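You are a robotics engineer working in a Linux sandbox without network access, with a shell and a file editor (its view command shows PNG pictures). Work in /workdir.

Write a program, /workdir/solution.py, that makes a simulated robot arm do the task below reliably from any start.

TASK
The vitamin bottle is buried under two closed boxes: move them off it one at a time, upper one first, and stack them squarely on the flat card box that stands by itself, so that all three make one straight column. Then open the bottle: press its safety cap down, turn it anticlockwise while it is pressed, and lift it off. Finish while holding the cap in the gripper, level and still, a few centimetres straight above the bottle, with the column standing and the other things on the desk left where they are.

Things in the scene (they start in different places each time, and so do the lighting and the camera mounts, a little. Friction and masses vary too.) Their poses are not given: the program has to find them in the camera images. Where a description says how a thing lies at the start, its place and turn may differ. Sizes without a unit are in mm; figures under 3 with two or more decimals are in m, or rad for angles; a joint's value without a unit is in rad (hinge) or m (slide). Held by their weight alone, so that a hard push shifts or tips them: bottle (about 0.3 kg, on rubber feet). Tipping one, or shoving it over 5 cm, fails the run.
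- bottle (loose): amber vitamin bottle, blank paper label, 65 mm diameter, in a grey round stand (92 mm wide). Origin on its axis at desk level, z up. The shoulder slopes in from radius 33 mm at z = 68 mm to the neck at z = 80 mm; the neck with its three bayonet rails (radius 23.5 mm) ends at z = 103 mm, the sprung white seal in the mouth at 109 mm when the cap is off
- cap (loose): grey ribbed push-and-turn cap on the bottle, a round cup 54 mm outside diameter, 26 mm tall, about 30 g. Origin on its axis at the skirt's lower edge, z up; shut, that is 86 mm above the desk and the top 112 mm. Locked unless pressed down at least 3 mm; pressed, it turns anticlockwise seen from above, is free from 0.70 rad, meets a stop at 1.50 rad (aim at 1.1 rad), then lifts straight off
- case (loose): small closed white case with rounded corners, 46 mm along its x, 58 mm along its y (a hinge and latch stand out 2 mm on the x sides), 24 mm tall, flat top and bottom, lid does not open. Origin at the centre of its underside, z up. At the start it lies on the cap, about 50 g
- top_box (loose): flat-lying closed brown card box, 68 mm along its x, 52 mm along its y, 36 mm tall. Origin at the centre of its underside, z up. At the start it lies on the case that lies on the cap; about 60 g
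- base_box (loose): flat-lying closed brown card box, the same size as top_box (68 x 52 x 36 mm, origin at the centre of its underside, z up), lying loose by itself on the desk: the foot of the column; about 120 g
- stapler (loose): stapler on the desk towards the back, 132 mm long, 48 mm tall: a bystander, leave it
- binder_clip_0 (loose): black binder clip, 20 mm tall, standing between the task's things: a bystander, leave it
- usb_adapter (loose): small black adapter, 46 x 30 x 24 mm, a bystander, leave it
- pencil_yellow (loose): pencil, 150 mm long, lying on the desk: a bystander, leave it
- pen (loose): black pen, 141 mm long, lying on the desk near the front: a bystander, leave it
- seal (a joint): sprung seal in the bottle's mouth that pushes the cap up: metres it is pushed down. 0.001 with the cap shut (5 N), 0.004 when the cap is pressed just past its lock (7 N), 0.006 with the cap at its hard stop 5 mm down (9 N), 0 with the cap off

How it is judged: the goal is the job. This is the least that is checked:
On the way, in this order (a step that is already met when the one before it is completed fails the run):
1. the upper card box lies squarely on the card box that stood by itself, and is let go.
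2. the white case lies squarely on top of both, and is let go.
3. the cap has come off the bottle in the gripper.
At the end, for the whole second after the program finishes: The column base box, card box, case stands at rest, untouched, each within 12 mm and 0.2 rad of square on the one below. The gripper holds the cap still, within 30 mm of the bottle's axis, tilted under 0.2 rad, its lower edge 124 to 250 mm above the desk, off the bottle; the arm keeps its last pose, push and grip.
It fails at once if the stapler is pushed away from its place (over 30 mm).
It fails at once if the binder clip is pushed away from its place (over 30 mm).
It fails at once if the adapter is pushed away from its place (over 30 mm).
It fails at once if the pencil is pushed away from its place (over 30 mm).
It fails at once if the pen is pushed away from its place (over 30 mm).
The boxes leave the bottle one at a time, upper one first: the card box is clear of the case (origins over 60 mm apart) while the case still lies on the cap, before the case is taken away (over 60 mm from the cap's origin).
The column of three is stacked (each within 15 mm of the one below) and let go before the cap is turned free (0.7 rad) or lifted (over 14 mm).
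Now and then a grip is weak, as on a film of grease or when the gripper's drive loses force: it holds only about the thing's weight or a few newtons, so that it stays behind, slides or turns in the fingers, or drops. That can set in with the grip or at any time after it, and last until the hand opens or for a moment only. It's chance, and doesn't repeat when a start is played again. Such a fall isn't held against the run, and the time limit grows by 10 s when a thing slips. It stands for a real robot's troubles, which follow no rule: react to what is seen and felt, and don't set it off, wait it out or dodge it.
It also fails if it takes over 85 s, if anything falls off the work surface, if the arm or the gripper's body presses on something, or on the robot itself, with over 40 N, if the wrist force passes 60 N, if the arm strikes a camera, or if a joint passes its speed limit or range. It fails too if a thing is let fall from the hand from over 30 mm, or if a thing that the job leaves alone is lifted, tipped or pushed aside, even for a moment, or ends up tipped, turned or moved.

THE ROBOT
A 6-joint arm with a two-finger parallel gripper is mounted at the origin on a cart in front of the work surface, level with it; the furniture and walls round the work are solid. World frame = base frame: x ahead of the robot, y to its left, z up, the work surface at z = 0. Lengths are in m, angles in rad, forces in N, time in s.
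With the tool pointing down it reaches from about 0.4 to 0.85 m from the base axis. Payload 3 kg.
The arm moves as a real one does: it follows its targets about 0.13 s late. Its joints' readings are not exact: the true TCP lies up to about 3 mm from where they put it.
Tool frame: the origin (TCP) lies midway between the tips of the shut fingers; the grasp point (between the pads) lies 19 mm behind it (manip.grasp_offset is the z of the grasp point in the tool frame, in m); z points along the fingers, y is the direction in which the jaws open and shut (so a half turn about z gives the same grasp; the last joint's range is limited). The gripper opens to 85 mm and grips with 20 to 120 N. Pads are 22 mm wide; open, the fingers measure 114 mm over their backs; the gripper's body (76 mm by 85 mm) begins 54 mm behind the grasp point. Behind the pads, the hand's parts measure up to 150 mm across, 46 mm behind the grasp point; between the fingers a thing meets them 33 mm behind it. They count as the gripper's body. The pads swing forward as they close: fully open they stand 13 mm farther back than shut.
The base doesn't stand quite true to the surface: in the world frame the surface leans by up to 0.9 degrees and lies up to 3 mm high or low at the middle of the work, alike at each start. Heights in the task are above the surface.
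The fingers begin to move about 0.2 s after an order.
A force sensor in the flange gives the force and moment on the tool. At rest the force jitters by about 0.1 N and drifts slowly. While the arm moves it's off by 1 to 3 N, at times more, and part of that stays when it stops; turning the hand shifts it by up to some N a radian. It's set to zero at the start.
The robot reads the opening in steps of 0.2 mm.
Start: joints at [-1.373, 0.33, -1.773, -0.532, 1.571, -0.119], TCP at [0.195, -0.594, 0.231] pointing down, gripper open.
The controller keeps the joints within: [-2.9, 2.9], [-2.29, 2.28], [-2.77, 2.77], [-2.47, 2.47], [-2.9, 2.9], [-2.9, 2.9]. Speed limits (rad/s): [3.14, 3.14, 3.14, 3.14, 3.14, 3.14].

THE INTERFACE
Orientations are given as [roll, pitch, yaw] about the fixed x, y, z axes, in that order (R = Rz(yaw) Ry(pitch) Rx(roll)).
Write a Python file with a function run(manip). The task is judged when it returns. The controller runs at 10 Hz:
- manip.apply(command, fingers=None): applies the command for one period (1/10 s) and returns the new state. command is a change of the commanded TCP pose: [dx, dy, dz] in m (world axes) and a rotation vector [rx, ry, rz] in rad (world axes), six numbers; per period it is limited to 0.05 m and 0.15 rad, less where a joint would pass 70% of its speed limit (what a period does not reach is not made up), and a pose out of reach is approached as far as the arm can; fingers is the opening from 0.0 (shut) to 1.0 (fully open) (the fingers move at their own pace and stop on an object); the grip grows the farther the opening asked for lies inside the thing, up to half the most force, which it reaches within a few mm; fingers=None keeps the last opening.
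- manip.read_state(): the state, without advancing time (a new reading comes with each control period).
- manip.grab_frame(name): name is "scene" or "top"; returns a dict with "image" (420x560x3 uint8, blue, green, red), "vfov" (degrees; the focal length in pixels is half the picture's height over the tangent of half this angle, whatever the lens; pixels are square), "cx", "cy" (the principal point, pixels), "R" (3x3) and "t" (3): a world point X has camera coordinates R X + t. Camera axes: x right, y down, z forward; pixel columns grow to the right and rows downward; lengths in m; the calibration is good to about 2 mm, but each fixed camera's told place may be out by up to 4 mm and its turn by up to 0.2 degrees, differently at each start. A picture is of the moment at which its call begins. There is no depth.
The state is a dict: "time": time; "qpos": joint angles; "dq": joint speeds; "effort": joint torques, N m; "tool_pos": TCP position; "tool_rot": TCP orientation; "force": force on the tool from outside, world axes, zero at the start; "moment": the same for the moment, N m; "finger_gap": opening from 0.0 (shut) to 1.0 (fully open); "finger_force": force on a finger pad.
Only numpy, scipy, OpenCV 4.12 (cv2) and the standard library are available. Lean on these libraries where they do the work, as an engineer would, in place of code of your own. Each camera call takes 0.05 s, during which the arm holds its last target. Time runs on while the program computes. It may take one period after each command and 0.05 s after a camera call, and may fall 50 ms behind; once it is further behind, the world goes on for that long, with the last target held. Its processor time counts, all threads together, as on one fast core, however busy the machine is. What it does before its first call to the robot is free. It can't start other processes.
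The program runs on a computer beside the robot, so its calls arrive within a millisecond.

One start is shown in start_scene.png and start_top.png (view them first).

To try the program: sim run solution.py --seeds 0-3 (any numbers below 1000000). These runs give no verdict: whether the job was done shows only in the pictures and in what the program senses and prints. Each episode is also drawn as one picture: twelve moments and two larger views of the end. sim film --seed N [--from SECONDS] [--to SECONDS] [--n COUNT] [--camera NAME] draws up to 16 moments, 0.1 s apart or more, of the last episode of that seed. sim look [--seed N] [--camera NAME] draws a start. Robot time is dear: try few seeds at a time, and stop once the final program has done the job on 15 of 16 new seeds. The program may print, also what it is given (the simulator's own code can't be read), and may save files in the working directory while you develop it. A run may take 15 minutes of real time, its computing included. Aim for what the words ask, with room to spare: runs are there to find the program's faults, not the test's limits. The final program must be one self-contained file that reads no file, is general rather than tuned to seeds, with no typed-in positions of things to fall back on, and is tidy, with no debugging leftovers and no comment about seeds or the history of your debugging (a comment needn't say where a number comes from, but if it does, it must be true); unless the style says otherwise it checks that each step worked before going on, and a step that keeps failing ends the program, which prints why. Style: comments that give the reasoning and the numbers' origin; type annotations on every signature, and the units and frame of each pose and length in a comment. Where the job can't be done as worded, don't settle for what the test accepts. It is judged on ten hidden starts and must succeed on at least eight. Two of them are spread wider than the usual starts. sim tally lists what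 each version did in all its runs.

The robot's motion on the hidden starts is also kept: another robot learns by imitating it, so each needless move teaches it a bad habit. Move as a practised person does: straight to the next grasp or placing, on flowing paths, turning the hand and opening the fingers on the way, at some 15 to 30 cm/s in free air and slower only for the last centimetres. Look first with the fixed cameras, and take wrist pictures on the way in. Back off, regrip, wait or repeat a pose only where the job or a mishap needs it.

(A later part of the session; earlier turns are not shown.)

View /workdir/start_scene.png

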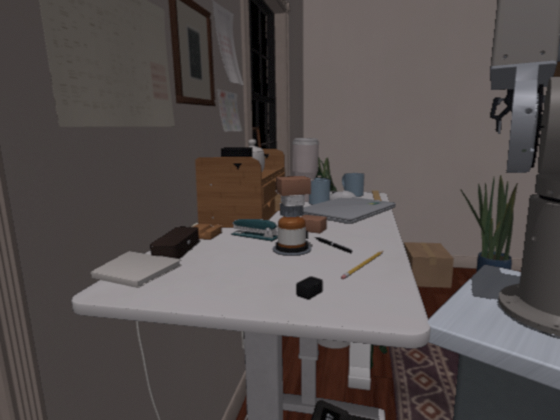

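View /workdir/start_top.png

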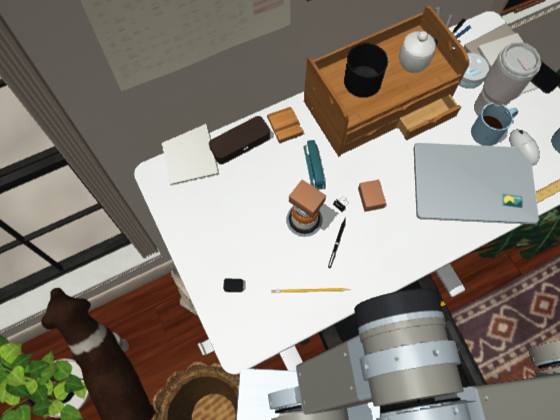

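```bash
cd /workdir; cat > exp_body.py <<'E'
import pickle,os
from scipy.spatial.transform import Rotation as Rot
def wrap(a,p): return (a+p/2)%p-p/2
def run(m):
    log=[];frames=[]
    s=m.read_state(); cur=np.r_[s['tool_pos'],s['tool_rot'][2]]
    def snap(tag):
        frames.append((tag,m.read_state(),m.grab_frame('top'),m.grab_frame('scene')))
    def step(p,f=None):
        nonlocal cur
        d=p-cur; s=m.apply([*d[:3],0,0,d[3]],f); cur=p.copy(); log.append((p.copy(),f,s)); return s
    def go(p,v=.25,f=None,sn=0,tag=''):
        p=np.array(p,float);a=cur.copy(); n=int(np.ceil(10*max(np.linalg.norm((p-a)[:3])/v*1.5,abs(p[3]-a[3])/1.2*1.5,.3)))
        for i in range(1,n+1):
            u=i/n; step(a+(p-a)*(3*u*u-2*u**3),f)
            if sn and i%sn==0: snap(tag)
    def wait(n,f=None):
        for _ in range(n): step(cur,f)
    snap('start'); b,t=first(View(frames[0][2])); print(b,t)
    az=np.arctan2(t[1],t[0]); y1=az+wrap(t[3]-az,np.pi); y2=y1+wrap(b[3]-y1,np.pi)
    go([t[0],t[1],.23,y1],sn=6,tag='in'); wait(2); snap('above')
    go([t[0],t[1],.142,y1],.15); wait(2); snap('open')
    wait(10,0.3); snap('closed')
    go([t[0],t[1],.175,y1],.15); wait(2);snap('lift')
    go([b[0],b[1],.175,y2],sn=3,tag='carry'); go([b[0],b[1],.056,y2]); wait(3); snap('hover')
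    f0=log[-1][2]['force'][2]
    for i in range(25):
        s=step(cur-[0,0,.001,0])
        if s['force'][2]-f0>2: break
    wait(2); snap('down'); wait(8,1.); snap('rel')
    go([b[0],b[1],.19,y2]); snap('up'); 
    y3=y1
    go([t[0],t[1],.19,y3],sn=3,tag='back'); wait(2); snap('abovecase')
    go([t[0],t[1],.118,y3],.15); wait(2); snap('open')
    wait(10,0.3); snap('closed')
    go([t[0],t[1],.15,y3],.15); wait(2);snap('lift')
    y4=y3+wrap(y2+np.pi/2-y3,np.pi)
    go([b[0],b[1],.15,y4],sn=3,tag='carry'); go([b[0],b[1],.092,y4]); wait(3); snap('hover')
    f0=log[-1][2]['force'][2]
    for i in range(25):
        s=step(cur-[0,0,.001,0])
        if s['force'][2]-f0>2: break
    wait(2); snap('down'); wait(8,1.); snap('rel')
    go([b[0],b[1],.16,y4]); snap('up'); 
    go([t[0],t[1],.16,y4],sn=3,tag='back'); wait(2); snap('abovecap')
    go([t[0],t[1],.088,y4],.15); wait(2); snap('open')
    wait(10,0.3); snap('closed')
    f0=log[-1][2]['force'][2]
    for i in range(25):
        s=step(cur-[0,0,.0005,0])
        if s['force'][2]-f0>6: break
    wait(3); go(cur+[0,0,0,1.1]); wait(3); snap('turned'); go(cur+[0,0,.06,0],.06); wait(3); snap('end')
    os.makedirs('exp',exist_ok=True); pickle.dump((log,frames,b,t),open('exp/e%d.pkl'%len(os.listdir('exp')),'wb'))
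E
(sed '/^if __name__/,$d' vis0.py; cat exp_body.py) > exp.py; time sim run exp.py --seeds 2
```

```text
seed 2: stopped at 36.10 s: the program stopped with an error, or used up its computing time (36.1 s)
  peaks (forces smoothed over 0.04 s; joint_speed as a share of its limit): {'wrist_N': 23.21, 'joint_speed': 0.43}
  printed:
    Traceback (most recent call last):
      File "/workdir/exp.py", line 109, in run
        os.makedirs('exp',exist_ok=True); pickle.dump((log,frames,b,t),open('exp/e%d.pkl'%len(os.listdir('exp')),'wb'))
                                          ~~~~~~~~~~~^^^^^^^^^^^^^^^^^^^^^^^^^^^^^^^^^^^^^^^^^^^^^^^^^^^^^^^^^^^^^^^^^^
    OSError: [Errno 27] File too large
    [0.44924274 0.08239653 0.         0.59293011] [ 0.59744376 -0.12631977  0.136       1.74379952]
seed 2 drawn, picture: /workdir/pics/film_13_2.png
1 run

real	1m26.122s
user	0m0.015s
sys	0m0.019s
```

View /workdir/pics/film_13_2.png

```bash
cd /workdir; ls -la exp; sim film --seed 2 --camera top --n 16 --from 3 --to 30
```

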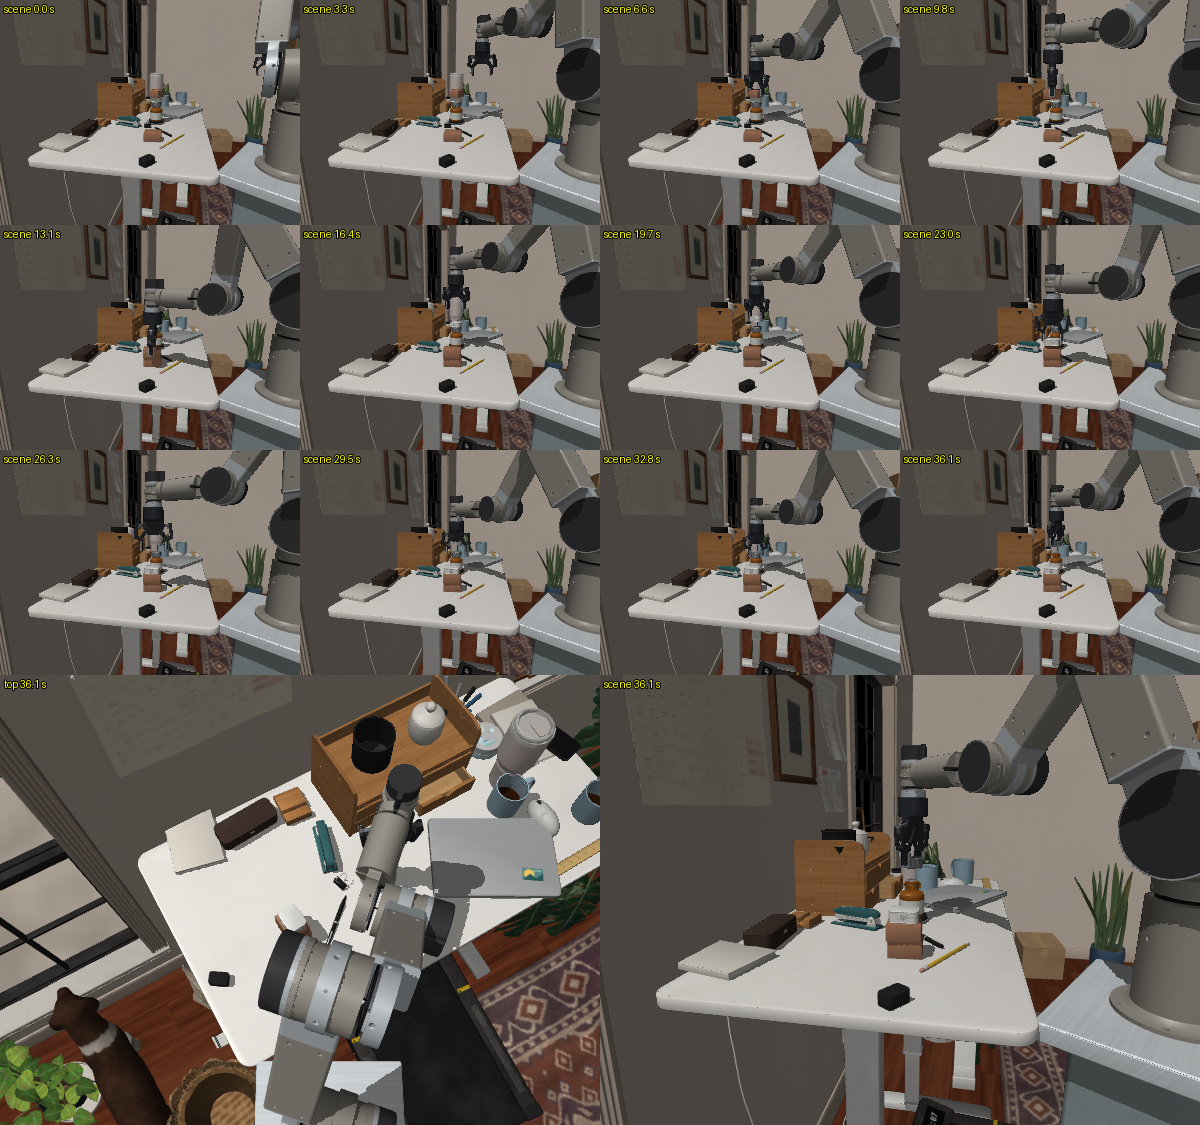

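```text
total 65544
drwxr-xr-x 2 agent agent     4096 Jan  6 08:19 .
drwxr-xr-x 5 agent agent     4096 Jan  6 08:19 ..
-rw-r--r-- 1 agent agent 67108864 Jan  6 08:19 e0.pkl
picture: /workdir/pics/part_0_2.png
```

View /workdir/pics/part_0_2.png

```bash
cd /workdir; cat > rec.py <<'E'
import pickle,numpy as np
u=pickle._Unpickler(open('exp/e0.pkl','rb'))
try: u.load()
except Exception as e: print('err',e)
st=u.metastack+[u.stack]
print([(len(x),[type(y).__name__ for y in x[:3]]) for x in st])
log=[y for x in st for y in x if isinstance(y,list) and len(y)>100][0]
fr=[y for x in st for y in x if isinstance(y,tuple) and len(y)==4 and isinstance(y[0],str)]
print(len(log),[f[0] for f in fr])
pickle.dump((log,fr),open('e0r.pkl','wb'))
np.set_printoptions(precision=2,suppress=True,linewidth=200)
for p,f,s in log[20:]: print('%.2f'%s['time'],(p[:3]*1e3).round(0),round(p[3],2),(s['tool_pos']-p[:3])*1e3,'F',s['force'],'M',s['moment'][2].round(2),f,round(s['finger_gap']*85,1),round(s['finger_force'],1))
E
python3 rec.py
```

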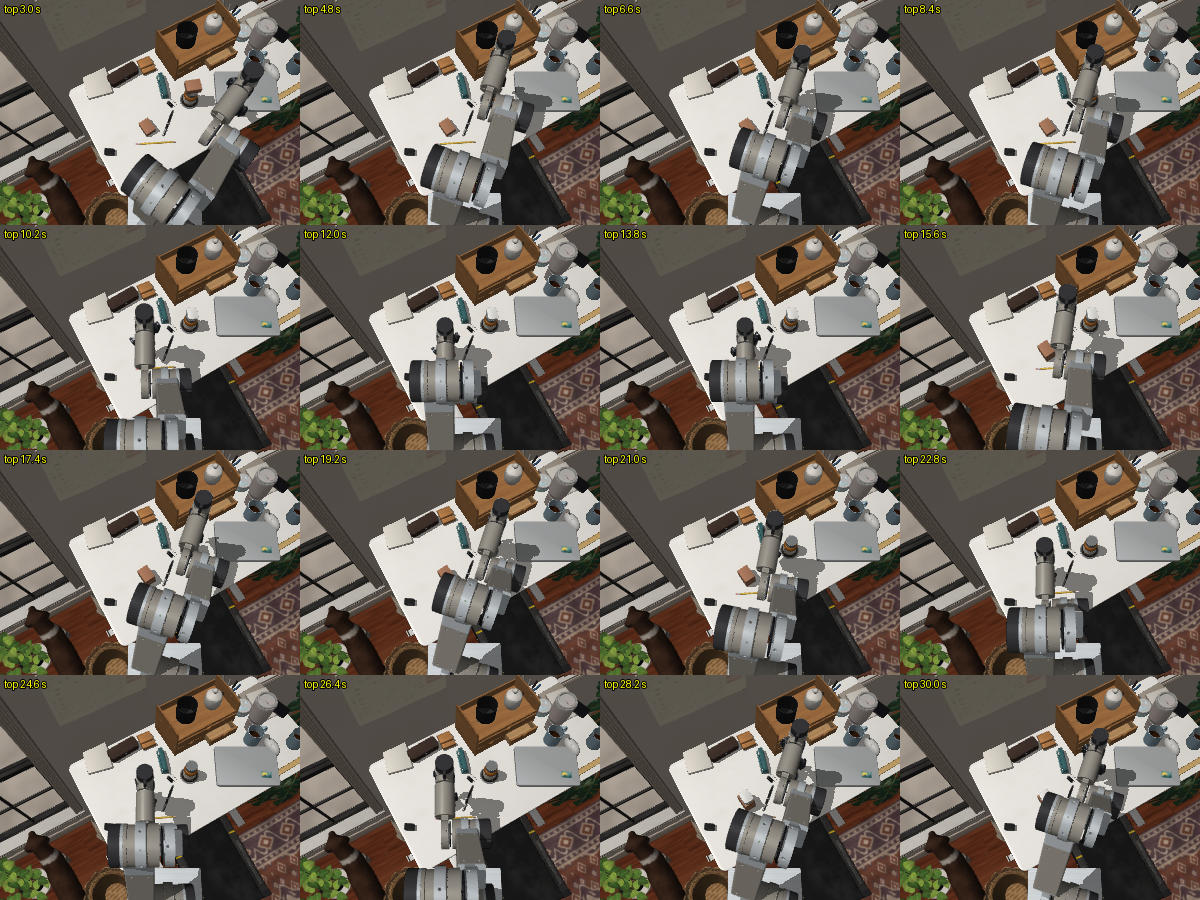

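```text
err 
[(0, []), (2, ['list', 'list']), (47, ['tuple', 'tuple', 'tuple']), (3, ['str', 'dict', 'dict']), (2, ['str', 'ndarray']), (5, ['int', 'tuple', 'UInt8DType'])]
313 ['start', 'in', 'in', 'in', 'in', 'in', 'in', 'above', 'open', 'closed', 'lift', 'carry', 'carry', 'carry', 'carry', 'carry', 'hover', 'down', 'rel', 'up', 'back', 'back', 'back', 'back', 'back', 'abovecase', 'open', 'closed', 'lift', 'carry', 'carry', 'carry', 'carry', 'carry', 'hover', 'down', 'rel', 'up', 'back', 'back', 'back', 'back', 'back', 'abovecap', 'open', 'closed', 'turned']
2.50 [ 428. -323.  230.] -1.34 [-18.97 -22.7    0.64] F [-0.32 -1.08 -0.37] M 0.01 None 85.0 0.0
2.60 [ 443. -305.  230.] -1.34 [-19.48 -22.13   0.67] F [ 0.32 -0.97  0.6 ] M 0.02 None 85.0 0.0
2.70 [ 459. -287.  230.] -1.35 [-20.59 -20.63   0.69] F [-0.74 -0.99  0.57] M 0.02 None 85.0 0.0
2.80 [ 474. -270.  230.] -1.35 [-20.6  -19.98   1.05] F [-0.9  -0.55 -1.68] M 0.0 None 85.0 0.0
3.00 [ 488. -253.  230.] -1.36 [-14.82 -15.12   1.86] F [-0.97 -2.05  0.85] M 0.01 None 85.0 0.0
3.10 [ 502. -237.  230.] -1.36 [-16.92 -19.24   2.19] F [ 0.1  -0.44 -0.63] M 0.01 None 85.0 0.0
3.20 [ 516. -221.  230.] -1.37 [-16.45 -19.71   2.72] F [-0.81 -0.91  0.2 ] M 0.01 None 85.0 0.0
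3.30 [ 528. -206.  230.] -1.37 [-15.88 -18.84   2.61] F [-0.15 -1.6   0.53] M 0.01 None 85.0 0.0
3.40 [ 540. -193.  230.] -1.38 [-14.97 -17.77   2.65] F [-0.01 -0.22  0.13] M -0.0 None 85.0 0.0
3.50 [ 551. -180.  230.] -1.38 [-13.95 -16.55   2.67] F [-0.06 -0.89  0.21] M 0.03 None 85.0 0.0
3.70 [ 561. -168.  230.] -1.38 [ -9.56 -11.23   1.88] F [-0.75 -1.37  0.37] M 0.01 None 85.0 0.0
3.80 [ 570. -158.  230.] -1.39 [-10.71 -12.97   1.49] F [-0.2   0.01  1.27] M 0.0 None 85.0 0.0
3.90 [ 578. -148.  230.] -1.39 [ -9.75 -11.89   1.12] F [-0.34 -0.2   0.74] M 0.0 None 85.0 0.0
4.00 [ 585. -141.  230.] -1.39 [ -8.32 -10.14   0.86] F [ 0.83  0.23 -0.08] M 0.02 None 85.0 0.0
4.10 [ 590. -135.  230.] -1.4 [-6.75 -8.24  0.71] F [ 0.39 -1.17 -0.4 ] M 0.02 None 85.0 0.0
4.20 [ 594. -130.  230.] -1.4 [-5.09 -6.26  0.65] F [-0.86  0.27  0.52] M 0.0 None 85.0 0.0
4.40 [ 597. -127.  230.] -1.4 [-2.16 -2.77  0.57] F [ 0.7  -0.41  0.21] M 0.0 None 85.0 0.0
4.50 [ 597. -126.  230.] -1.4 [-1.27 -1.83  0.59] F [-0.56  0.73  0.35] M -0.0 None 85.0 0.0
4.60 [ 597. -126.  230.] -1.4 [-0.24 -0.62  0.57] F [ 0.18 -0.38  0.49] M 0.0 None 85.0 0.0
4.70 [ 597. -126.  230.] -1.4 [ 0.06 -0.29  0.58] F [-0.01 -0.88  0.49] M 0.01 None 85.0 0.0
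4.90 [ 597. -126.  227.] -1.4 [ 0.09 -0.23  3.22] F [ 0.15 -0.81  0.22] M 0.03 None 85.0 0.0
5.00 [ 597. -126.  219.] -1.4 [ 0.35 -0.31  9.13] F [-0.72  0.13 -1.83] M 0.0 None 85.0 0.0
5.10 [ 597. -126.  207.] -1.4 [ 1.81 -0.8  15.54] F [ 0.62 -1.39 -0.36] M 0.02 None 85.0 0.0
5.20 [ 597. -126.  193.] -1.4 [ 1.37 -0.64 17.85] F [-0.33 -0.55 -0.69] M 0.02 None 85.0 0.0
5.30 [ 597. -126.  179.] -1.4 [ 1.38 -0.66 19.24] F [-0.51 -0.04 -0.3 ] M 0.01 None 85.0 0.0
5.40 [ 597. -126.  165.] -1.4 [ 1.41 -0.66 18.94] F [-0.08  0.53  0.64] M 0.0 None 85.0 0.0
5.50 [ 597. -126.  153.] -1.4 [ 1.38 -0.65 16.81] F [-1.16 -0.63 -0.22] M 0.02 None 85.0 0.0
5.60 [ 597. -126.  145.] -1.4 [ 1.33 -0.64 12.95] F [ 0.1   0.17 -0.02] M 0.0 None 85.0 0.0
5.70 [ 597. -126.  142.] -1.4 [ 1.13 -0.56  7.18] F [ 0.59 -0.64  0.38] M 0.01 None 85.0 0.0
5.80 [ 597. -126.  142.] -1.4 [ 0.74 -0.43  2.54] F [-0.12 -0.5   0.1 ] M 0.01 None 85.0 0.0
5.90 [ 597. -126.  142.] -1.4 [ 0.53 -0.36  1.23] F [-0.44 -0.24  0.39] M 0.01 None 85.0 0.0
6.10 [ 597. -126.  142.] -1.4 [ 0.31 -0.28  0.82] F [-0.13  0.1   0.31] M 0.01 0.3 85.0 0.0
6.20 [ 597. -126.  142.] -1.4 [ 0.23 -0.25  0.72] F [ 0.31 -0.02  0.27] M -0.0 0.3 85.0 0.0
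6.30 [ 597. -126.  142.] -1.4 [ 0.18 -0.24  0.66] F [ 0.47 -0.51  0.04] M -0.0 0.3 72.9 0.0
6.40 [ 597. -126.  142.] -1.4 [ 0.16 -0.23  0.63] F [-0.68 -0.06  1.17] M -0.01 0.3 58.7 0.6
6.50 [ 597. -126.  142.] -1.4 [ 0.17 -0.24  0.65] F [-0.41 -0.62  3.09] M 0.01 0.3 50.8 67.1
6.60 [ 597. -126.  142.] -1.4 [ 0.17 -0.23  0.65] F [-0.61 -0.66  3.29] M -0.0 0.3 50.8 67.1
6.70 [ 597. -126.  142.] -1.4 [ 0.17 -0.23  0.65] F [-0.11 -0.56  3.32] M 0.0 0.3 51.3 45.6
6.80 [ 597. -126.  142.] -1.4 [ 0.15 -0.23  0.62] F [ 0.11 -0.52 -0.41] M 0.01 0.3 51.8 3.5
6.90 [ 597. -126.  142.] -1.4 [ 0.15 -0.23  0.62] F [ 0.02 -0.46 -0.28] M 0.03 0.3 51.8 3.0
7.00 [ 597. -126.  142.] -1.4 [ 0.15 -0.22  0.62] F [ 0.05 -0.34 -0.27] M 0.01 0.3 51.8 2.9
7.20 [ 597. -126.  147.] -1.4 [ 0.15 -0.23 -4.54] F [ 0.03 -0.74 -0.06] M 0.01 None 51.8 2.9
7.30 [ 597. -126.  158.] -1.4 [ -1.12   0.2  -15.32] F [ 0.87 -0.91 -0.54] M 0.01 None 51.8 2.9
7.40 [ 597. -126.  170.] -1.4 [ -2.88   0.8  -19.11] F [-0.56 -0.21 -1.06] M -0.0 None 50.8 67.6
7.50 [ 597. -126.  175.] -1.4 [ -2.13   0.56 -12.97] F [ 0.12 -0.5  -0.95] M 0.01 None 50.8 67.6
7.60 [ 597. -126.  175.] -1.4 [-1.31  0.28 -5.03] F [ 0.36 -0.69  0.15] M 0.0 None 50.8 67.7
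7.70 [ 597. -126.  175.] -1.4 [-0.78  0.09 -1.9 ] F [ 0.17 -0.48 -1.63] M 0.01 None 50.8 67.7
7.90 [ 596. -124.  175.] -1.41 [ 1.34 -2.41 -0.03] F [-1.01 -1.17 -1.69] M 0.01 None 50.8 67.7
8.00 [ 591. -117.  175.] -1.45 [ 6.6  -7.43  2.65] F [ 1.06 -1.44  0.67] M 0.01 None 50.8 67.7
8.10 [ 584. -107.  175.] -1.5 [  9.01 -11.55   1.9 ] F [ 0.86 -1.72  0.29] M 0.02 None 50.8 67.7
8.30 [574. -94. 175.] -1.58 [  9.81 -12.71   1.75] F [ 0.27 -0.91 -1.02] M -0.01 None 50.8 67.7
8.40 [563. -78. 175.] -1.66 [ 13.55 -18.12   1.52] F [ 1.   -1.04 -1.09] M 0.01 None 50.8 67.7
8.50 [551. -60. 175.] -1.76 [ 15.8  -21.04   1.57] F [ 0.46 -2.46 -1.23] M 0.02 None 50.8 67.8
8.70 [537. -41. 175.] -1.87 [ 13.66 -17.91   1.69] F [ 0.71 -2.22 -1.33] M 0.02 None 50.8 67.8
8.80 [523. -22. 175.] -1.97 [ 17.21 -22.83   1.6 ] F [ 0.46 -1.86  0.51] M 0.04 None 50.8 67.8
8.90 [510.  -2. 175.] -2.08 [ 18.13 -23.85   1.65] F [ 0.01 -0.73 -0.32] M 0.02 None 50.8 67.9
9.10 [496.  16. 175.] -2.18 [ 13.9  -17.94   1.75] F [-0.05 -2.39 -0.49] M 0.01 None 50.8 67.9
9.20 [484.  34. 175.] -2.28 [ 16.2  -21.14   1.65] F [ 0.26 -0.61 -2.83] M 0.02 None 50.8 67.9
9.30 [472.  50. 175.] -2.37 [ 15.56 -20.08   1.69] F [-0.49 -1.46 -0.91] M 0.04 None 50.8 67.9
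9.50 [463.  63. 175.] -2.44 [ 10.36 -12.83   1.76] F [-0.48 -2.43 -1.5 ] M 0.03 None 50.8 67.9
9.60 [456.  73. 175.] -2.5 [ 10.52 -13.14   1.69] F [-0.7  -2.65 -1.69] M 0.02 None 50.8 67.9
9.70 [451.  80. 175.] -2.54 [ 8.09 -9.74  1.69] F [-0.74 -1.74 -0.3 ] M 0.02 None 50.8 67.9
9.90 [449.  82. 175.] -2.55 [ 2.92 -2.6   1.58] F [-1.24 -1.79 -1.52] M 0.03 None 50.8 67.9
10.00 [449.  82. 170.] -2.55 [ 1.35 -0.9   6.01] F [-1.69 -1.15 -0.47] M 0.03 None 50.8 67.9
10.10 [449.  82. 156.] -2.55 [ 1.62 -0.27 17.21] F [-0.83 -1.71 -0.01] M 0.03 None 50.8 67.9
10.20 [449.  82. 137.] -2.55 [ 1.75 -0.14 24.92] F [-1.86 -1.64  0.36] M 0.01 None 50.8 67.9
10.30 [449.  82. 115.] -2.55 [ 2.08 -0.12 29.45] F [-0.37 -1.65 -0.89] M 0.02 None 50.8 67.9
10.40 [449.  82.  94.] -2.55 [ 2.38 -0.13 30.65] F [-2.04 -1.15 -0.84] M 0.02 None 50.8 67.9
10.50 [449.  82.  75.] -2.55 [ 2.51 -0.12 28.46] F [-1.74 -0.62 -0.26] M 0.02 None 50.8 67.9
10.60 [449.  82.  61.] -2.55 [ 2.45 -0.12 22.87] F [-1.78 -1.16 -1.08] M 0.03 None 50.8 67.9
10.70 [449.  82.  56.] -2.55 [ 2.22 -0.13 13.81] F [-0.53  0.11 -1.36] M 0.02 None 50.8 67.9
10.80 [449.  82.  56.] -2.55 [ 2.01 -0.14  6.44] F [-1.51 -1.31 -0.21] M 0.02 None 50.8 67.9
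10.90 [449.  82.  56.] -2.55 [ 1.48 -0.14  3.51] F [-0.97 -1.48 -0.34] M 0.03 None 50.8 67.9
11.00 [449.  82.  56.] -2.55 [ 1.01 -0.15  2.24] F [-1.09 -1.64 -0.74] M 0.03 None 50.8 67.9
11.20 [449.  82.  55.] -2.55 [ 0.44 -0.16  1.99] F [-1.25 -0.76  0.06] M 0.03 None 50.8 67.9
11.30 [449.  82.  54.] -2.55 [ 0.3  -0.15  2.02] F [-1.39 -0.84  0.19] M 0.02 None 50.8 67.9
11.40 [449.  82.  53.] -2.55 [ 0.2  -0.16  1.92] F [-1.53 -1.23 -0.18] M 0.04 None 50.8 67.9
11.50 [449.  82.  52.] -2.55 [ 0.15 -0.16  1.84] F [-1.64 -1.83 -0.55] M 0.03 None 50.8 67.9
11.60 [449.  82.  51.] -2.55 [ 0.12 -0.16  1.8 ] F [-1.75 -0.85 -0.92] M 0.03 None 50.8 67.9
11.70 [449.  82.  50.] -2.55 [ 0.13 -0.17  1.79] F [-1.37 -1.49 -0.62] M 0.02 None 50.8 67.9
11.80 [449.  82.  49.] -2.55 [ 0.1  -0.16  1.76] F [-1.11 -0.82  0.22] M 0.03 None 50.8 67.9
11.90 [449.  82.  48.] -2.55 [ 0.11 -0.16  1.76] F [-1.24 -1.23  0.08] M 0.02 None 50.8 67.9
12.00 [449.  82.  47.] -2.55 [ 0.11 -0.16  1.76] F [-0.83 -1.34 -0.01] M 0.03 None 50.8 67.9
12.10 [449.  82.  46.] -2.55 [ 0.1  -0.17  1.76] F [-1.11 -1.11 -0.93] M 0.02 None 50.8 67.9
12.20 [449.  82.  45.] -2.55 [ 0.09 -0.17  1.75] F [-1.28 -1.2  -0.69] M 0.03 None 50.8 67.9
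12.30 [449.  82.  44.] -2.55 [ 0.08 -0.16  1.75] F [-1.02 -0.98 -0.37] M 0.02 None 50.8 67.9
12.40 [449.  82.  43.] -2.55 [ 0.08 -0.17  1.76] F [-1.96 -1.26  3.08] M 0.02 None 50.8 68.3
12.50 [449.  82.  43.] -2.55 [ 0.58 -0.16  1.54] F [-3.56 -1.91 11.96] M 0.01 None 50.8 69.5
12.60 [449.  82.  43.] -2.55 [ 0.75 -0.15  1.49] F [-4.36 -1.76 14.07] M 0.02 None 50.8 69.8
12.80 [449.  82.  43.] -2.55 [ 0.79 -0.15  1.49] F [-4.65 -1.42 15.06] M 0.03 1.0 50.8 69.9
12.90 [449.  82.  43.] -2.55 [ 0.79 -0.15  1.49] F [-4.91 -1.5  15.21] M 0.03 1.0 50.8 69.9
13.00 [449.  82.  43.] -2.55 [ 0.53 -0.15  1.06] F [-1.18 -1.61  0.01] M 0.03 1.0 63.7 0.0
13.10 [449.  82.  43.] -2.55 [ 0.49 -0.15  0.98] F [-1.28 -1.2   0.15] M 0.03 1.0 77.6 0.0
13.20 [449.  82.  43.] -2.55 [ 0.49 -0.15  0.97] F [-1.38 -1.16 -0.09] M 0.02 1.0 85.0 0.0
13.30 [449.  82.  43.] -2.55 [ 0.49 -0.15  0.97] F [-1.55 -1.31  0.15] M 0.03 1.0 85.0 0.0
13.40 [449.  82.  43.] -2.55 [ 0.5  -0.16  0.98] F [-1.38 -1.49  0.36] M 0.03 1.0 85.0 0.0
13.50 [449.  82.  43.] -2.55 [ 0.48 -0.16  0.97] F [-1.33 -1.42  0.06] M 0.03 1.0 85.0 0.0
13.70 [449.  82.  48.] -2.55 [ 0.01 -0.16 -4.55] F [-1.42 -1.96  0.19] M 0.04 None 85.0 0.0
13.80 [449.  82.  62.] -2.55 [ -1.32  -0.19 -15.51] F [-1.42 -1.53 -1.05] M 0.03 None 85.0 0.0
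13.90 [449.  82.  81.] -2.55 [ -1.94  -0.2  -23.99] F [-0.71 -0.68 -0.25] M 0.03 None 85.0 0.0
14.00 [449.  82. 104.] -2.55 [ -4.47  -0.24 -31.27] F [-2.8  -2.19 -1.03] M 0.04 None 85.0 0.0
14.10 [449.  82. 129.] -2.55 [ -4.57  -0.24 -34.52] F [-0.49 -1.42 -0.63] M 0.03 None 85.0 0.0
14.20 [449.  82. 152.] -2.55 [ -4.12  -0.24 -34.43] F [-1.79 -1.09  0.04] M 0.02 None 85.0 0.0
14.30 [449.  82. 171.] -2.55 [ -3.82  -0.22 -31.28] F [-0.31  0.32  0.37] M 0.02 None 85.0 0.0
14.40 [449.  82. 185.] -2.55 [ -3.69  -0.23 -25.02] F [-0.94 -1.86 -0.48] M 0.02 None 85.0 0.0
14.50 [449.  82. 190.] -2.55 [ -3.72  -0.23 -15.7 ] F [-1.79 -1.54  0.1 ] M 0.02 None 85.0 0.0
14.70 [451.  80. 190.] -2.54 [-4.11  2.14 -4.45] F [-1.26 -1.54 -0.24] M 0.03 None 85.0 0.0
14.80 [456.  73. 190.] -2.5 [-6.46  8.32 -1.95] F [-2.81 -0.63 -0.83] M 0.03 None 85.0 0.0
14.90 [463.  63. 190.] -2.44 [-8.83 13.68  1.48] F [-1.95 -0.44 -0.13] M 0.03 None 85.0 0.0
15.10 [472.  50. 190.] -2.37 [-9.45 15.07  2.28] F [-3.58  2.51  0.07] M 0.03 None 85.0 0.0
15.20 [484.  34. 190.] -2.28 [-12.98  20.58   2.52] F [-0.71  1.01 -0.44] M 0.02 None 85.0 0.0
15.30 [496.  16. 190.] -2.18 [-15.18  23.77   2.37] F [-1.93 -0.2   0.75] M 0.03 None 85.0 0.0
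15.50 [510.  -2. 190.] -2.08 [-12.97  20.62   2.33] F [-2.69  0.66 -0.5 ] M 0.01 None 85.0 0.0
15.60 [523. -22. 190.] -1.97 [-16.22  25.85   2.57] F [-1.75 -0.88  0.69] M 0.02 None 85.0 0.0
15.70 [537. -41. 190.] -1.87 [-16.83  27.17   2.72] F [-0.46 -0.45  1.31] M 0.02 None 85.0 0.0
15.90 [551. -60. 190.] -1.76 [-12.69  21.11   2.59] F [-0.9   2.32  0.16] M 0.01 None 85.0 0.0
16.00 [563. -78. 190.] -1.66 [-14.72  24.58   2.86] F [-1.13 -1.87 -0.16] M 0.01 None 85.0 0.0
16.10 [574. -94. 190.] -1.58 [-13.88  23.67   2.96] F [-1.1   0.46 -0.1 ] M 0.02 None 85.0 0.0
16.30 [ 584. -107.  190.] -1.5 [-8.86 16.13  2.82] F [-0.31  0.92  0.46] M -0.01 None 85.0 0.0
16.40 [ 591. -117.  190.] -1.45 [-8.85 16.7   3.01] F [ 1.04 -0.76 -0.02] M 0.01 None 85.0 0.0
16.50 [ 596. -124.  190.] -1.41 [-6.41 13.28  3.03] F [ 0.79 -0.86 -0.78] M -0.0 None 85.0 0.0
16.70 [ 597. -126.  190.] -1.4 [-1.53  5.34  2.5 ] F [-0.47 -0.43  0.2 ] M 0.0 None 85.0 0.0
16.80 [ 597. -126.  190.] -1.4 [-0.31  2.54  1.8 ] F [-0.44 -0.58 -0.44] M -0.0 None 85.0 0.0
16.90 [ 597. -126.  190.] -1.4 [0.05 1.09 1.25] F [-0.45 -0.85  0.89] M 0.02 None 85.0 0.0
17.10 [ 597. -126.  187.] -1.4 [-0.    0.13  3.34] F [ 0.07  0.44 -0.03] M 0.01 None 85.0 0.0
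17.20 [ 597. -126.  179.] -1.4 [-0.03 -0.01  8.55] F [-0.81 -0.16 -0.88] M -0.01 None 85.0 0.0
17.30 [ 597. -126.  167.] -1.4 [ 2.16 -0.86 15.46] F [ 0.21 -0.44  1.3 ] M 0.01 None 85.0 0.0
17.40 [ 597. -126.  154.] -1.4 [ 1.67 -0.73 17.32] F [-0.24 -0.09 -0.05] M -0.01 None 85.0 0.0
17.50 [ 597. -126.  141.] -1.4 [ 1.64 -0.72 17.9 ] F [ 0.37 -0.78 -0.37] M 0.01 None 85.0 0.0
17.60 [ 597. -126.  129.] -1.4 [ 1.62 -0.73 16.48] F [ 0.93 -0.77  1.23] M 0.01 None 85.0 0.0
17.70 [ 597. -126.  121.] -1.4 [ 1.57 -0.73 13.01] F [ 0.22 -1.05 -0.75] M 0.01 None 85.0 0.0
17.80 [ 597. -126.  118.] -1.4 [ 1.28 -0.64  7.3 ] F [-0.47 -1.11  0.06] M 0.01 None 85.0 0.0
17.90 [ 597. -126.  118.] -1.4 [ 0.8  -0.47  2.55] F [-0.42 -0.45 -0.32] M 0.01 None 85.0 0.0
18.00 [ 597. -126.  118.] -1.4 [ 0.57 -0.4   1.22] F [ 0.28 -0.51  0.11] M 0.0 None 85.0 0.0
18.20 [ 597. -126.  118.] -1.4 [ 0.32 -0.3   0.81] F [ 0.23 -0.38  0.82] M -0.0 0.3 85.0 0.0
18.30 [ 597. -126.  118.] -1.4 [ 0.24 -0.27  0.72] F [ 0.27 -0.01  0.94] M 0.0 0.3 85.0 0.0
18.40 [ 597. -126.  118.] -1.4 [ 0.19 -0.26  0.68] F [0.33 0.04 0.7 ] M 0.0 0.3 72.9 0.0
18.50 [ 597. -126.  118.] -1.4 [ 0.15 -0.26  0.64] F [0.09 0.4  0.7 ] M 0.0 0.3 58.7 0.0
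18.60 [ 597. -126.  118.] -1.4 [ 0.29 -0.3   0.81] F [-0.93  0.46  4.12] M -0.01 0.3 56.3 69.2
18.70 [ 597. -126.  118.] -1.4 [ 0.29 -0.3   0.79] F [-1.05  0.15  4.41] M -0.01 0.3 56.3 69.2
18.80 [ 597. -126.  118.] -1.4 [ 0.29 -0.3   0.8 ] F [-0.92  0.33  4.43] M -0.01 0.3 56.3 69.2
18.90 [ 597. -126.  118.] -1.4 [ 0.29 -0.29  0.8 ] F [-1.05  0.49  4.35] M -0.0 0.3 56.3 69.2
19.00 [ 597. -126.  118.] -1.4 [ 0.3  -0.29  0.82] F [-1.15  0.29  4.32] M 0.01 0.3 56.3 69.2
19.10 [ 597. -126.  118.] -1.4 [ 0.29 -0.3   0.8 ] F [-1.18  0.45  4.45] M 0.0 0.3 56.3 69.2
19.30 [ 597. -126.  123.] -1.4 [ 0.29 -0.3  -4.2 ] F [-0.88  0.48  4.46] M -0.01 None 56.3 69.2
19.40 [ 597. -126.  134.] -1.4 [ -0.79   0.07 -14.38] F [ 0.15 -0.87 -1.34] M 0.01 None 56.3 68.8
19.50 [ 597. -126.  145.] -1.4 [ -3.38   0.96 -18.83] F [-0.14 -0.41 -2.04] M 0.02 None 56.3 68.8
19.60 [ 597. -126.  150.] -1.4 [ -2.36   0.62 -12.33] F [ 0.06 -1.05 -0.37] M 0.0 None 56.3 68.8
19.70 [ 597. -126.  150.] -1.4 [-1.37  0.28 -4.47] F [-0.21 -1.   -0.17] M 0.02 None 56.3 68.8
19.80 [ 597. -126.  150.] -1.4 [-0.82  0.09 -1.57] F [-0.12 -0.17 -0.51] M -0.01 None 56.3 68.8
20.00 [ 596. -124.  150.] -1.39 [ 1.32 -2.42  0.06] F [-0.   -0.47 -1.9 ] M 0.02 None 56.3 68.8
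20.10 [ 591. -117.  150.] -1.38 [ 6.23 -9.13  2.49] F [ 0.37 -0.79 -0.1 ] M 0.0 None 56.3 68.8
20.20 [ 584. -107.  150.] -1.36 [  7.92 -15.17   1.36] F [ 0.08 -0.19 -1.31] M 0.01 None 56.3 68.8
20.40 [574. -94. 150.] -1.33 [  8.67 -14.41   0.94] F [ 1.5  -1.81 -0.83] M -0.0 None 56.3 68.8
20.50 [563. -78. 150.] -1.3 [ 12.47 -18.96   0.71] F [-0.13 -0.13 -0.95] M 0.01 None 56.3 68.8
20.60 [551. -60. 150.] -1.26 [ 14.72 -21.63   0.71] F [ 1.05  0.18 -1.04] M 0.0 None 56.3 68.8
20.80 [537. -41. 150.] -1.23 [ 12.63 -18.33   0.82] F [ 0.96 -1.48 -0.36] M 0.02 None 56.3 68.8
20.90 [523. -22. 150.] -1.19 [ 16.13 -23.13   0.67] F [-0.96 -2.24 -0.2 ] M -0.0 None 56.3 68.8
21.00 [510.  -2. 150.] -1.15 [ 17.04 -24.13   0.69] F [ 0.93 -0.3   0.43] M 0.0 None 56.3 68.8
21.20 [496.  16. 150.] -1.11 [ 12.85 -18.19   0.78] F [-0.29 -1.08 -0.43] M 0.01 None 56.3 68.8
21.30 [484.  34. 150.] -1.08 [ 15.08 -21.26   0.65] F [ 0.42  0.77 -1.58] M 0.01 None 56.3 68.8
21.40 [472.  50. 150.] -1.04 [ 14.39 -20.17   0.66] F [-0.35 -0.07 -1.86] M -0.01 None 56.3 68.8
21.60 [463.  63. 150.] -1.02 [  9.23 -12.92   0.73] F [ 0.05 -0.99 -0.24] M 0.02 None 56.3 68.8
21.70 [456.  73. 150.] -1.0 [  9.31 -13.16   0.6 ] F [-0.27 -0.78  0.18] M -0.0 None 56.3 68.8
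21.80 [451.  80. 150.] -0.98 [ 6.8  -9.61  0.59] F [ 0.3  -0.22 -1.31] M 0.01 None 56.3 68.8
22.00 [449.  82. 150.] -0.98 [ 1.86 -2.47  0.64] F [ 0.96 -0.84 -0.88] M 0.02 None 56.3 68.8
22.10 [449.  82. 141.] -0.98 [ 0.95 -0.81  9.71] F [-0.1  -0.17  0.58] M 0.01 None 56.3 68.8
22.20 [449.  82. 121.] -0.98 [ 1.67 -0.19 23.9 ] F [-0.11  0.18  1.46] M -0.01 None 56.3 68.8
22.30 [449.  82. 101.] -0.98 [ 1.93 -0.08 27.77] F [ 0.07 -0.31 -0.75] M -0.01 None 56.3 68.8
22.40 [449.  82.  92.] -0.98 [ 1.82 -0.09 19.1 ] F [-0.03 -0.94 -0.28] M 0.01 None 56.3 68.8
22.50 [449.  82.  92.] -0.98 [ 1.47 -0.09  8.15] F [-0.13 -0.06 -2.1 ] M 0.0 None 56.3 68.8
22.60 [449.  82.  92.] -0.98 [ 1.19 -0.1   4.3 ] F [-0.17 -1.21 -1.35] M 0.01 None 56.3 68.8
22.70 [449.  82.  92.] -0.98 [ 0.88 -0.1   2.72] F [0.36 0.13 0.28] M 0.0 None 56.3 68.8
22.90 [449.  82.  91.] -0.98 [ 0.41 -0.1   2.17] F [0.13 0.13 0.01] M 0.01 None 56.3 68.8
23.00 [449.  82.  90.] -0.98 [ 0.29 -0.11  2.14] F [-0.35 -0.04  0.22] M 0.01 None 56.3 68.8
23.10 [449.  82.  89.] -0.98 [ 0.2  -0.11  1.99] F [-0.2   0.08 -0.12] M -0.0 None 56.3 68.8
23.20 [449.  82.  88.] -0.98 [ 0.15 -0.12  1.88] F [0.04 0.07 0.  ] M 0.01 None 56.3 68.8
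23.30 [449.  82.  87.] -0.98 [ 0.12 -0.12  1.82] F [-0.15  0.4  -0.06] M -0.0 None 56.3 68.8
23.40 [449.  82.  86.] -0.98 [ 0.1  -0.11  1.79] F [-0.2   0.59 -0.2 ] M 0.0 None 56.3 68.8
23.50 [449.  82.  85.] -0.98 [ 0.1  -0.12  1.78] F [-0.55 -0.57  0.43] M 0.01 None 56.3 68.8
23.60 [449.  82.  84.] -0.98 [ 0.1  -0.11  1.77] F [-0.16 -0.08 -0.13] M -0.02 None 56.3 68.8
23.70 [449.  82.  83.] -0.98 [ 0.1  -0.11  1.77] F [-0.01  0.02  0.11] M -0.01 None 56.3 68.8
23.80 [449.  82.  82.] -0.98 [ 0.09 -0.11  1.76] F [-0.05 -0.51  0.45] M 0.02 None 56.3 68.8
23.90 [449.  82.  81.] -0.98 [ 0.09 -0.12  1.76] F [-0.07  0.12  0.67] M -0.01 None 56.3 68.8
24.00 [449.  82.  80.] -0.98 [ 0.1  -0.12  1.76] F [ 0.27  0.31 -0.39] M -0.0 None 56.3 68.8
24.10 [449.  82.  79.] -0.98 [ 0.09 -0.11  1.76] F [ 0.37 -0.03 -0.11] M -0.0 None 56.3 68.8
24.20 [449.  82.  78.] -0.98 [ 0.1  -0.12  1.76] F [ 0.54 -0.14  0.08] M 0.01 None 56.3 68.8
24.30 [449.  82.  77.] -0.98 [ 0.09 -0.12  1.76] F [ 0.12 -0.23 -0.28] M 0.01 None 56.3 68.8
24.40 [449.  82.  76.] -0.98 [ 0.31 -0.12  2.  ] F [-2.08 -0.85  9.74] M 0.01 None 56.3 70.0
24.50 [449.  82.  76.] -0.98 [ 1.05 -0.12  1.98] F [-3.56 -0.69 19.72] M -0.01 None 56.3 71.1
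24.60 [449.  82.  76.] -0.98 [ 1.28 -0.11  1.98] F [-4.06 -0.7  22.52] M -0.01 None 56.3 71.4
24.80 [449.  82.  76.] -0.98 [ 1.33 -0.11  1.97] F [-4.57 -0.81 23.01] M -0.01 1.0 56.3 71.5
24.90 [449.  82.  76.] -0.98 [ 1.33 -0.11  1.98] F [-4.82 -0.95 23.09] M -0.01 1.0 56.3 71.5
25.00 [449.  82.  76.] -0.98 [ 0.73 -0.1   1.23] F [0.19 0.31 0.03] M 0.01 1.0 69.1 0.0
25.10 [449.  82.  76.] -0.98 [ 0.67 -0.11  1.12] F [ 0.44  0.05 -0.06] M 0.01 1.0 82.5 0.0
25.20 [449.  82.  76.] -0.98 [ 0.66 -0.11  1.11] F [ 0.03 -0.03 -0.39] M 0.0 1.0 85.0 0.0
25.30 [449.  82.  76.] -0.98 [ 0.66 -0.11  1.1 ] F [ 0.18 -0.03 -0.5 ] M 0.0 1.0 85.0 0.0
25.40 [449.  82.  76.] -0.98 [ 0.66 -0.1   1.09] F [ 0.19  0.08 -0.18] M 0.0 1.0 85.0 0.0
25.50 [449.  82.  76.] -0.98 [ 0.66 -0.1   1.1 ] F [-0.02 -0.12 -0.26] M -0.01 1.0 85.0 0.0
25.70 [449.  82.  82.] -0.98 [-0.32 -0.12 -6.08] F [-0.2  -0.18 -0.43] M -0.0 None 85.0 0.0
25.80 [449.  82.  98.] -0.98 [ -2.83  -0.17 -18.78] F [ 0.13  0.54 -0.76] M -0.01 None 85.0 0.0
25.90 [449.  82. 118.] -0.98 [ -5.44  -0.21 -28.02] F [ 0.26 -0.72 -1.92] M -0.0 None 85.0 0.0
26.00 [449.  82. 138.] -0.98 [ -5.09  -0.21 -30.37] F [ 0.47 -0.13  0.09] M -0.01 None 85.0 0.0
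26.10 [449.  82. 154.] -0.98 [ -4.68  -0.2  -26.88] F [-0.03 -0.97  1.07] M 0.01 None 85.0 0.0
26.20 [449.  82. 160.] -0.98 [ -4.52  -0.19 -17.53] F [ 0.05  0.08 -0.35] M 0.01 None 85.0 0.0
26.40 [451.  80. 160.] -0.98 [-4.87  2.17 -5.02] F [-0.37  0.41 -0.34] M -0.01 None 85.0 0.0
26.50 [456.  73. 160.] -0.98 [-6.93  8.12 -2.5 ] F [-0.7   0.8  -0.65] M -0.0 None 85.0 0.0
26.60 [463.  63. 160.] -0.98 [-8.49 12.8   1.35] F [-0.48  0.73 -0.05] M 0.0 None 85.0 0.0
26.80 [472.  50. 160.] -0.98 [-8.57 12.79  1.75] F [-1.02  2.33  0.63] M -0.01 None 85.0 0.0
26.90 [484.  34. 160.] -0.98 [-12.17  17.86   1.37] F [-0.24  0.43 -0.36] M -0.0 None 85.0 0.0
27.00 [496.  16. 160.] -0.98 [-14.08  20.54   1.11] F [-1.4   1.19 -1.04] M -0.01 None 85.0 0.0
27.20 [510.  -2. 160.] -0.98 [-12.13  17.17   0.71] F [ 0.13  1.05 -1.45] M 0.0 None 85.0 0.0
27.30 [523. -22. 160.] -0.98 [-15.44  22.31   0.81] F [0.39 1.17 0.08] M -0.0 None 85.0 0.0
27.40 [537. -41. 160.] -0.98 [-16.16  23.51   0.88] F [-0.84  0.17  0.48] M -0.0 None 85.0 0.0
27.60 [551. -60. 160.] -0.98 [-12.29  17.43   0.62] F [-1.31  1.16 -0.53] M -0.01 None 85.0 0.0
27.70 [563. -78. 160.] -0.98 [-14.41  20.89   0.77] F [-0.44  0.3   0.04] M -0.0 None 85.0 0.0
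27.80 [574. -94. 160.] -0.98 [-13.67  19.89   0.81] F [ 1.05 -0.78 -0.33] M -0.01 None 85.0 0.0
28.00 [ 584. -107.  160.] -0.98 [-8.85 12.36  0.59] F [ 0.34  0.91 -0.84] M 0.0 None 85.0 0.0
28.10 [ 591. -117.  160.] -0.98 [-8.86 12.91  0.71] F [-0.29 -0.09  0.63] M 0.0 None 85.0 0.0
28.20 [ 596. -124.  160.] -0.98 [-6.47  9.44  0.67] F [ 0.2  -0.48  0.53] M 0.01 None 85.0 0.0
28.40 [ 597. -126.  160.] -0.98 [-1.74  2.12  0.51] F [ 0.33  0.49 -0.02] M -0.01 None 85.0 0.0
28.50 [ 597. -126.  160.] -0.98 [-0.45  0.46  0.56] F [ 0.51  0.01 -0.12] M 0.01 None 85.0 0.0
28.60 [ 597. -126.  160.] -0.98 [ 0.   -0.09  0.57] F [ 0.38 -0.08 -0.12] M 0.01 None 85.0 0.0
28.80 [ 597. -126.  157.] -0.98 [ 0.02 -0.15  3.14] F [ 0.89 -0.48  1.1 ] M 0.01 None 85.0 0.0
28.90 [ 597. -126.  149.] -0.98 [-0.2  -0.08  8.1 ] F [-0.95  0.67 -0.35] M -0.0 None 85.0 0.0
29.00 [ 597. -126.  137.] -0.98 [ 2.36 -0.95 15.28] F [ 0.72 -0.27  1.37] M 0.0 None 85.0 0.0
29.10 [ 597. -126.  124.] -0.98 [ 1.88 -0.8  17.27] F [ 1.08 -0.99  0.52] M 0.01 None 85.0 0.0
29.20 [ 597. -126.  111.] -0.98 [ 1.82 -0.77 17.82] F [-0.46 -0.78  0.98] M -0.01 None 85.0 0.0
29.30 [ 597. -126.   99.] -0.98 [ 1.8  -0.76 16.4 ] F [ 0.58 -0.9  -0.77] M 0.01 None 85.0 0.0
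29.40 [ 597. -126.   91.] -0.98 [ 1.72 -0.75 12.92] F [ 0.13 -0.2   0.34] M -0.0 None 85.0 0.0
29.50 [ 597. -126.   88.] -0.98 [ 1.32 -0.6   7.15] F [ 0.81 -0.08  0.29] M 0.0 None 85.0 0.0
29.60 [ 597. -126.   88.] -0.98 [ 0.81 -0.43  2.44] F [-0.03 -0.09  0.04] M 0.0 None 85.0 0.0
29.70 [ 597. -126.   88.] -0.98 [ 0.58 -0.36  1.15] F [ 0.54  0.07 -0.07] M -0.01 None 85.0 0.0
29.90 [ 597. -126.   88.] -0.98 [ 0.34 -0.26  0.79] F [-0.29 -0.3   0.01] M -0.01 0.3 85.0 0.0
30.00 [ 597. -126.   88.] -0.98 [ 0.26 -0.23  0.72] F [-0.46 -0.37  0.44] M 0.0 0.3 85.0 0.0
30.10 [ 597. -126.   88.] -0.98 [ 0.21 -0.21  0.67] F [-0.1  -0.28 -0.01] M 0.02 0.3 72.9 0.0
30.20 [ 597. -126.   88.] -0.98 [ 0.16 -0.23  0.64] F [-2.1  -2.09  1.99] M 0.02 0.3 58.7 1.2
30.30 [ 597. -126.   88.] -0.98 [ 0.28 -0.27  0.78] F [-2.25 -1.16  4.83] M 0.01 0.3 52.3 61.7
30.40 [ 597. -126.   88.] -0.98 [ 0.28 -0.27  0.78] F [-2.19 -1.34  4.74] M -0.01 0.3 52.3 61.7
30.50 [ 597. -126.   88.] -0.98 [ 0.29 -0.28  0.79] F [-2.34 -1.27  4.82] M 0.01 0.3 52.3 61.7
30.60 [ 597. -126.   88.] -0.98 [ 0.28 -0.28  0.77] F [-2.29 -1.02  4.8 ] M -0.01 0.3 52.3 61.7
30.70 [ 597. -126.   88.] -0.98 [ 0.28 -0.28  0.78] F [-2.68 -1.07  4.84] M -0.01 0.3 52.3 61.7
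30.80 [ 597. -126.   88.] -0.98 [ 0.28 -0.27  0.78] F [-2.45 -1.19  4.93] M 0.0 0.3 52.3 61.7
31.00 [ 597. -126.   88.] -0.98 [ 0.28 -0.27  1.28] F [-2.23 -1.09  4.91] M 0.0 None 52.3 61.7
31.10 [ 597. -126.   87.] -0.98 [ 0.37 -0.3   1.5 ] F [-2.91 -0.83  5.59] M -0.0 None 52.3 61.7
31.20 [ 597. -126.   86.] -0.98 [ 0.42 -0.32  1.47] F [-3.02 -0.83  5.64] M 0.01 None 52.3 61.8
31.30 [ 597. -126.   86.] -0.98 [ 0.5  -0.35  1.53] F [-3.1  -0.55  6.21] M 0.0 None 52.3 61.8
31.40 [ 597. -126.   85.] -0.98 [ 0.59 -0.37  1.62] F [-3.21  0.45  6.02] M 0.02 None 52.3 61.9
31.50 [ 597. -126.   85.] -0.98 [ 0.67 -0.4   1.7 ] F [-2.51 -0.03  7.14] M 0.03 None 52.3 61.9
31.60 [ 597. -126.   84.] -0.98 [ 0.31 -0.28  1.41] F [-2.52 -1.19  6.46] M 0.03 None 52.3 61.9
31.70 [ 597. -126.   84.] -0.98 [ 0.35 -0.3   1.48] F [-2.99 -0.69  7.79] M 0.04 None 52.3 62.0
31.80 [ 597. -126.   83.] -0.98 [ 0.37 -0.3   1.51] F [-2.75 -0.7   7.71] M 0.03 None 52.3 62.0
31.90 [ 597. -126.   83.] -0.98 [ 0.39 -0.31  1.54] F [-3.08 -0.38  8.08] M 0.02 None 52.3 62.1
32.00 [ 597. -126.   82.] -0.98 [ 0.42 -0.31  1.58] F [-3.77 -0.52  8.29] M 0.02 None 52.3 62.1
32.10 [ 597. -126.   82.] -0.98 [ 0.53 -0.36  1.74] F [-4.51  0.05 11.7 ] M 0.02 None 52.3 62.4
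32.20 [ 597. -126.   82.] -0.98 [ 0.79 -0.42  1.72] F [-6.19  0.99 15.91] M 0.03 None 52.3 62.7
32.30 [ 597. -126.   82.] -0.98 [ 0.85 -0.46  1.72] F [-6.56  1.11 16.8 ] M 0.02 None 52.3 62.9
32.40 [ 597. -126.   82.] -0.98 [ 0.86 -0.46  1.72] F [-6.8   0.94 16.79] M 0.03 None 52.3 62.9
32.50 [ 597. -126.   82.] -0.96 [ 0.87 -0.46  1.71] F [-6.32  0.4  16.18] M 0.01 None 52.3 62.9
32.60 [ 597. -126.   82.] -0.92 [ 0.86 -0.48  1.69] F [-4.3  -1.67 15.19] M -0.02 None 52.3 62.8
32.70 [ 597. -126.   82.] -0.85 [ 0.87 -0.49  1.68] F [-3.62 -1.32 14.93] M -0.05 None 52.3 62.7
32.80 [ 597. -126.   82.] -0.76 [ 0.87 -0.48  1.68] F [-3.54 -1.31 15.27] M -0.05 None 52.3 62.7
32.90 [ 597. -126.   82.] -0.66 [ 0.86 -0.5   1.68] F [-4.69 -1.6  14.49] M -0.06 None 52.3 62.8
33.00 [ 597. -126.   82.] -0.54 [ 0.87 -0.48  1.69] F [-1.94 -0.67 14.8 ] M -0.03 None 52.3 62.7
33.10 [ 597. -126.   82.] -0.43 [ 0.87 -0.47  1.68] F [-2.75  0.74 13.6 ] M -0.05 None 52.3 62.7
33.20 [ 597. -126.   82.] -0.31 [ 0.87 -0.47  1.68] F [-1.76 -0.84 14.12] M -0.04 None 52.3 62.7
33.30 [ 597. -126.   82.] -0.2 [ 0.88 -0.46  1.68] F [-0.45  0.54 13.79] M -0.04 None 52.3 62.7
33.40 [ 597. -126.   82.] -0.1 [ 0.88 -0.46  1.68] F [-1.42  1.29 14.21] M -0.05 None 52.3 62.7
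33.50 [ 597. -126.   82.] -0.01 [ 0.88 -0.44  1.68] F [-1.73  2.03 15.72] M -0.05 None 52.3 62.7
33.60 [ 597. -126.   82.] 0.06 [ 0.88 -0.45  1.69] F [-1.76  2.37 15.64] M -0.03 None 52.3 62.7
33.70 [ 597. -126.   82.] 0.11 [ 0.88 -0.44  1.69] F [-3.39  2.26 15.73] M -0.06 None 52.3 62.7
33.80 [ 597. -126.   82.] 0.12 [ 0.87 -0.45  1.67] F [-2.53  2.51 15.73] M -0.05 None 52.3 62.7
33.90 [ 597. -126.   82.] 0.12 [ 0.86 -0.45  1.67] F [-3.42  1.92 15.35] M -0.06 None 52.3 62.8
34.00 [ 597. -126.   82.] 0.12 [ 0.88 -0.44  1.68] F [-2.8   1.63 15.03] M -0.04 None 52.3 62.8
34.10 [ 597. -126.   82.] 0.12 [ 0.88 -0.44  1.68] F [-2.32  1.99 15.06] M -0.04 None 52.3 62.8
34.30 [ 597. -126.   83.] 0.12 [ 0.88 -0.45  0.92] F [-2.42  1.85 14.87] M -0.04 None 52.3 62.8
34.40 [ 597. -126.   85.] 0.12 [ 0.87 -0.44 -1.24] F [-2.38  1.96 14.93] M -0.05 None 52.3 62.8
34.50 [ 597. -126.   88.] 0.12 [ 0.87 -0.45 -4.55] F [-2.31  1.74 14.86] M -0.04 None 52.3 62.8
34.60 [ 597. -126.   93.] 0.12 [ 0.16 -0.2  -7.67] F [1.19 1.21 7.51] M -0.01 None 52.3 62.0
34.70 [ 597. -126.   98.] 0.12 [-0.74  0.1  -9.78] F [0.67 1.01 3.7 ] M -0.0 None 52.3 61.8
34.80 [ 597. -126.  103.] 0.12 [ -2.15   0.58 -11.78] F [ 1.16  0.05 -0.97] M -0.0 None 52.3 62.6
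34.90 [ 597. -126.  109.] 0.12 [ -3.1    0.92 -12.09] F [-0.39  0.83 -1.99] M -0.01 None 52.3 62.6
35.00 [ 597. -126.  115.] 0.12 [ -1.83   0.47 -10.03] F [-1.03  0.8  -0.15] M -0.0 None 52.3 62.7
35.10 [ 597. -126.  121.] 0.12 [-1.03  0.21 -8.52] F [-0.14  1.33 -0.89] M 0.0 None 52.3 62.7
35.20 [ 597. -126.  126.] 0.12 [-0.52  0.03 -7.31] F [-0.46  2.21 -0.5 ] M -0.01 None 52.3 62.7
35.30 [ 597. -126.  131.] 0.12 [-0.23 -0.07 -6.26] F [-0.17  1.8  -1.04] M 0.01 None 52.3 62.7
35.40 [ 597. -126.  136.] 0.12 [-0.07 -0.12 -5.16] F [-0.98  1.49 -0.12] M -0.01 None 52.3 62.7
35.50 [ 597. -126.  139.] 0.12 [ 0.02 -0.16 -3.93] F [-0.21  1.71 -0.69] M 0.0 None 52.3 62.7
35.60 [ 597. -126.  141.] 0.12 [ 0.07 -0.17 -2.53] F [ 0.04  0.72 -0.68] M -0.01 None 52.3 62.7
35.70 [ 597. -126.  142.] 0.12 [ 0.11 -0.17 -0.89] F [-0.11  1.46 -0.48] M 0.0 None 52.3 62.7
35.80 [ 597. -126.  142.] 0.12 [ 0.1  -0.18  0.21] F [ 0.13  1.88 -0.15] M 0.0 None 52.3 62.7
35.90 [ 597. -126.  142.] 0.12 [ 0.08 -0.18  0.47] F [ 0.15  1.58 -0.45] M 0.0 None 52.3 62.7
36.00 [ 597. -126.  142.] 0.12 [ 0.07 -0.17  0.5 ] F [ 0.35  1.82 -0.47] M -0.01 None 52.3 62.7
```

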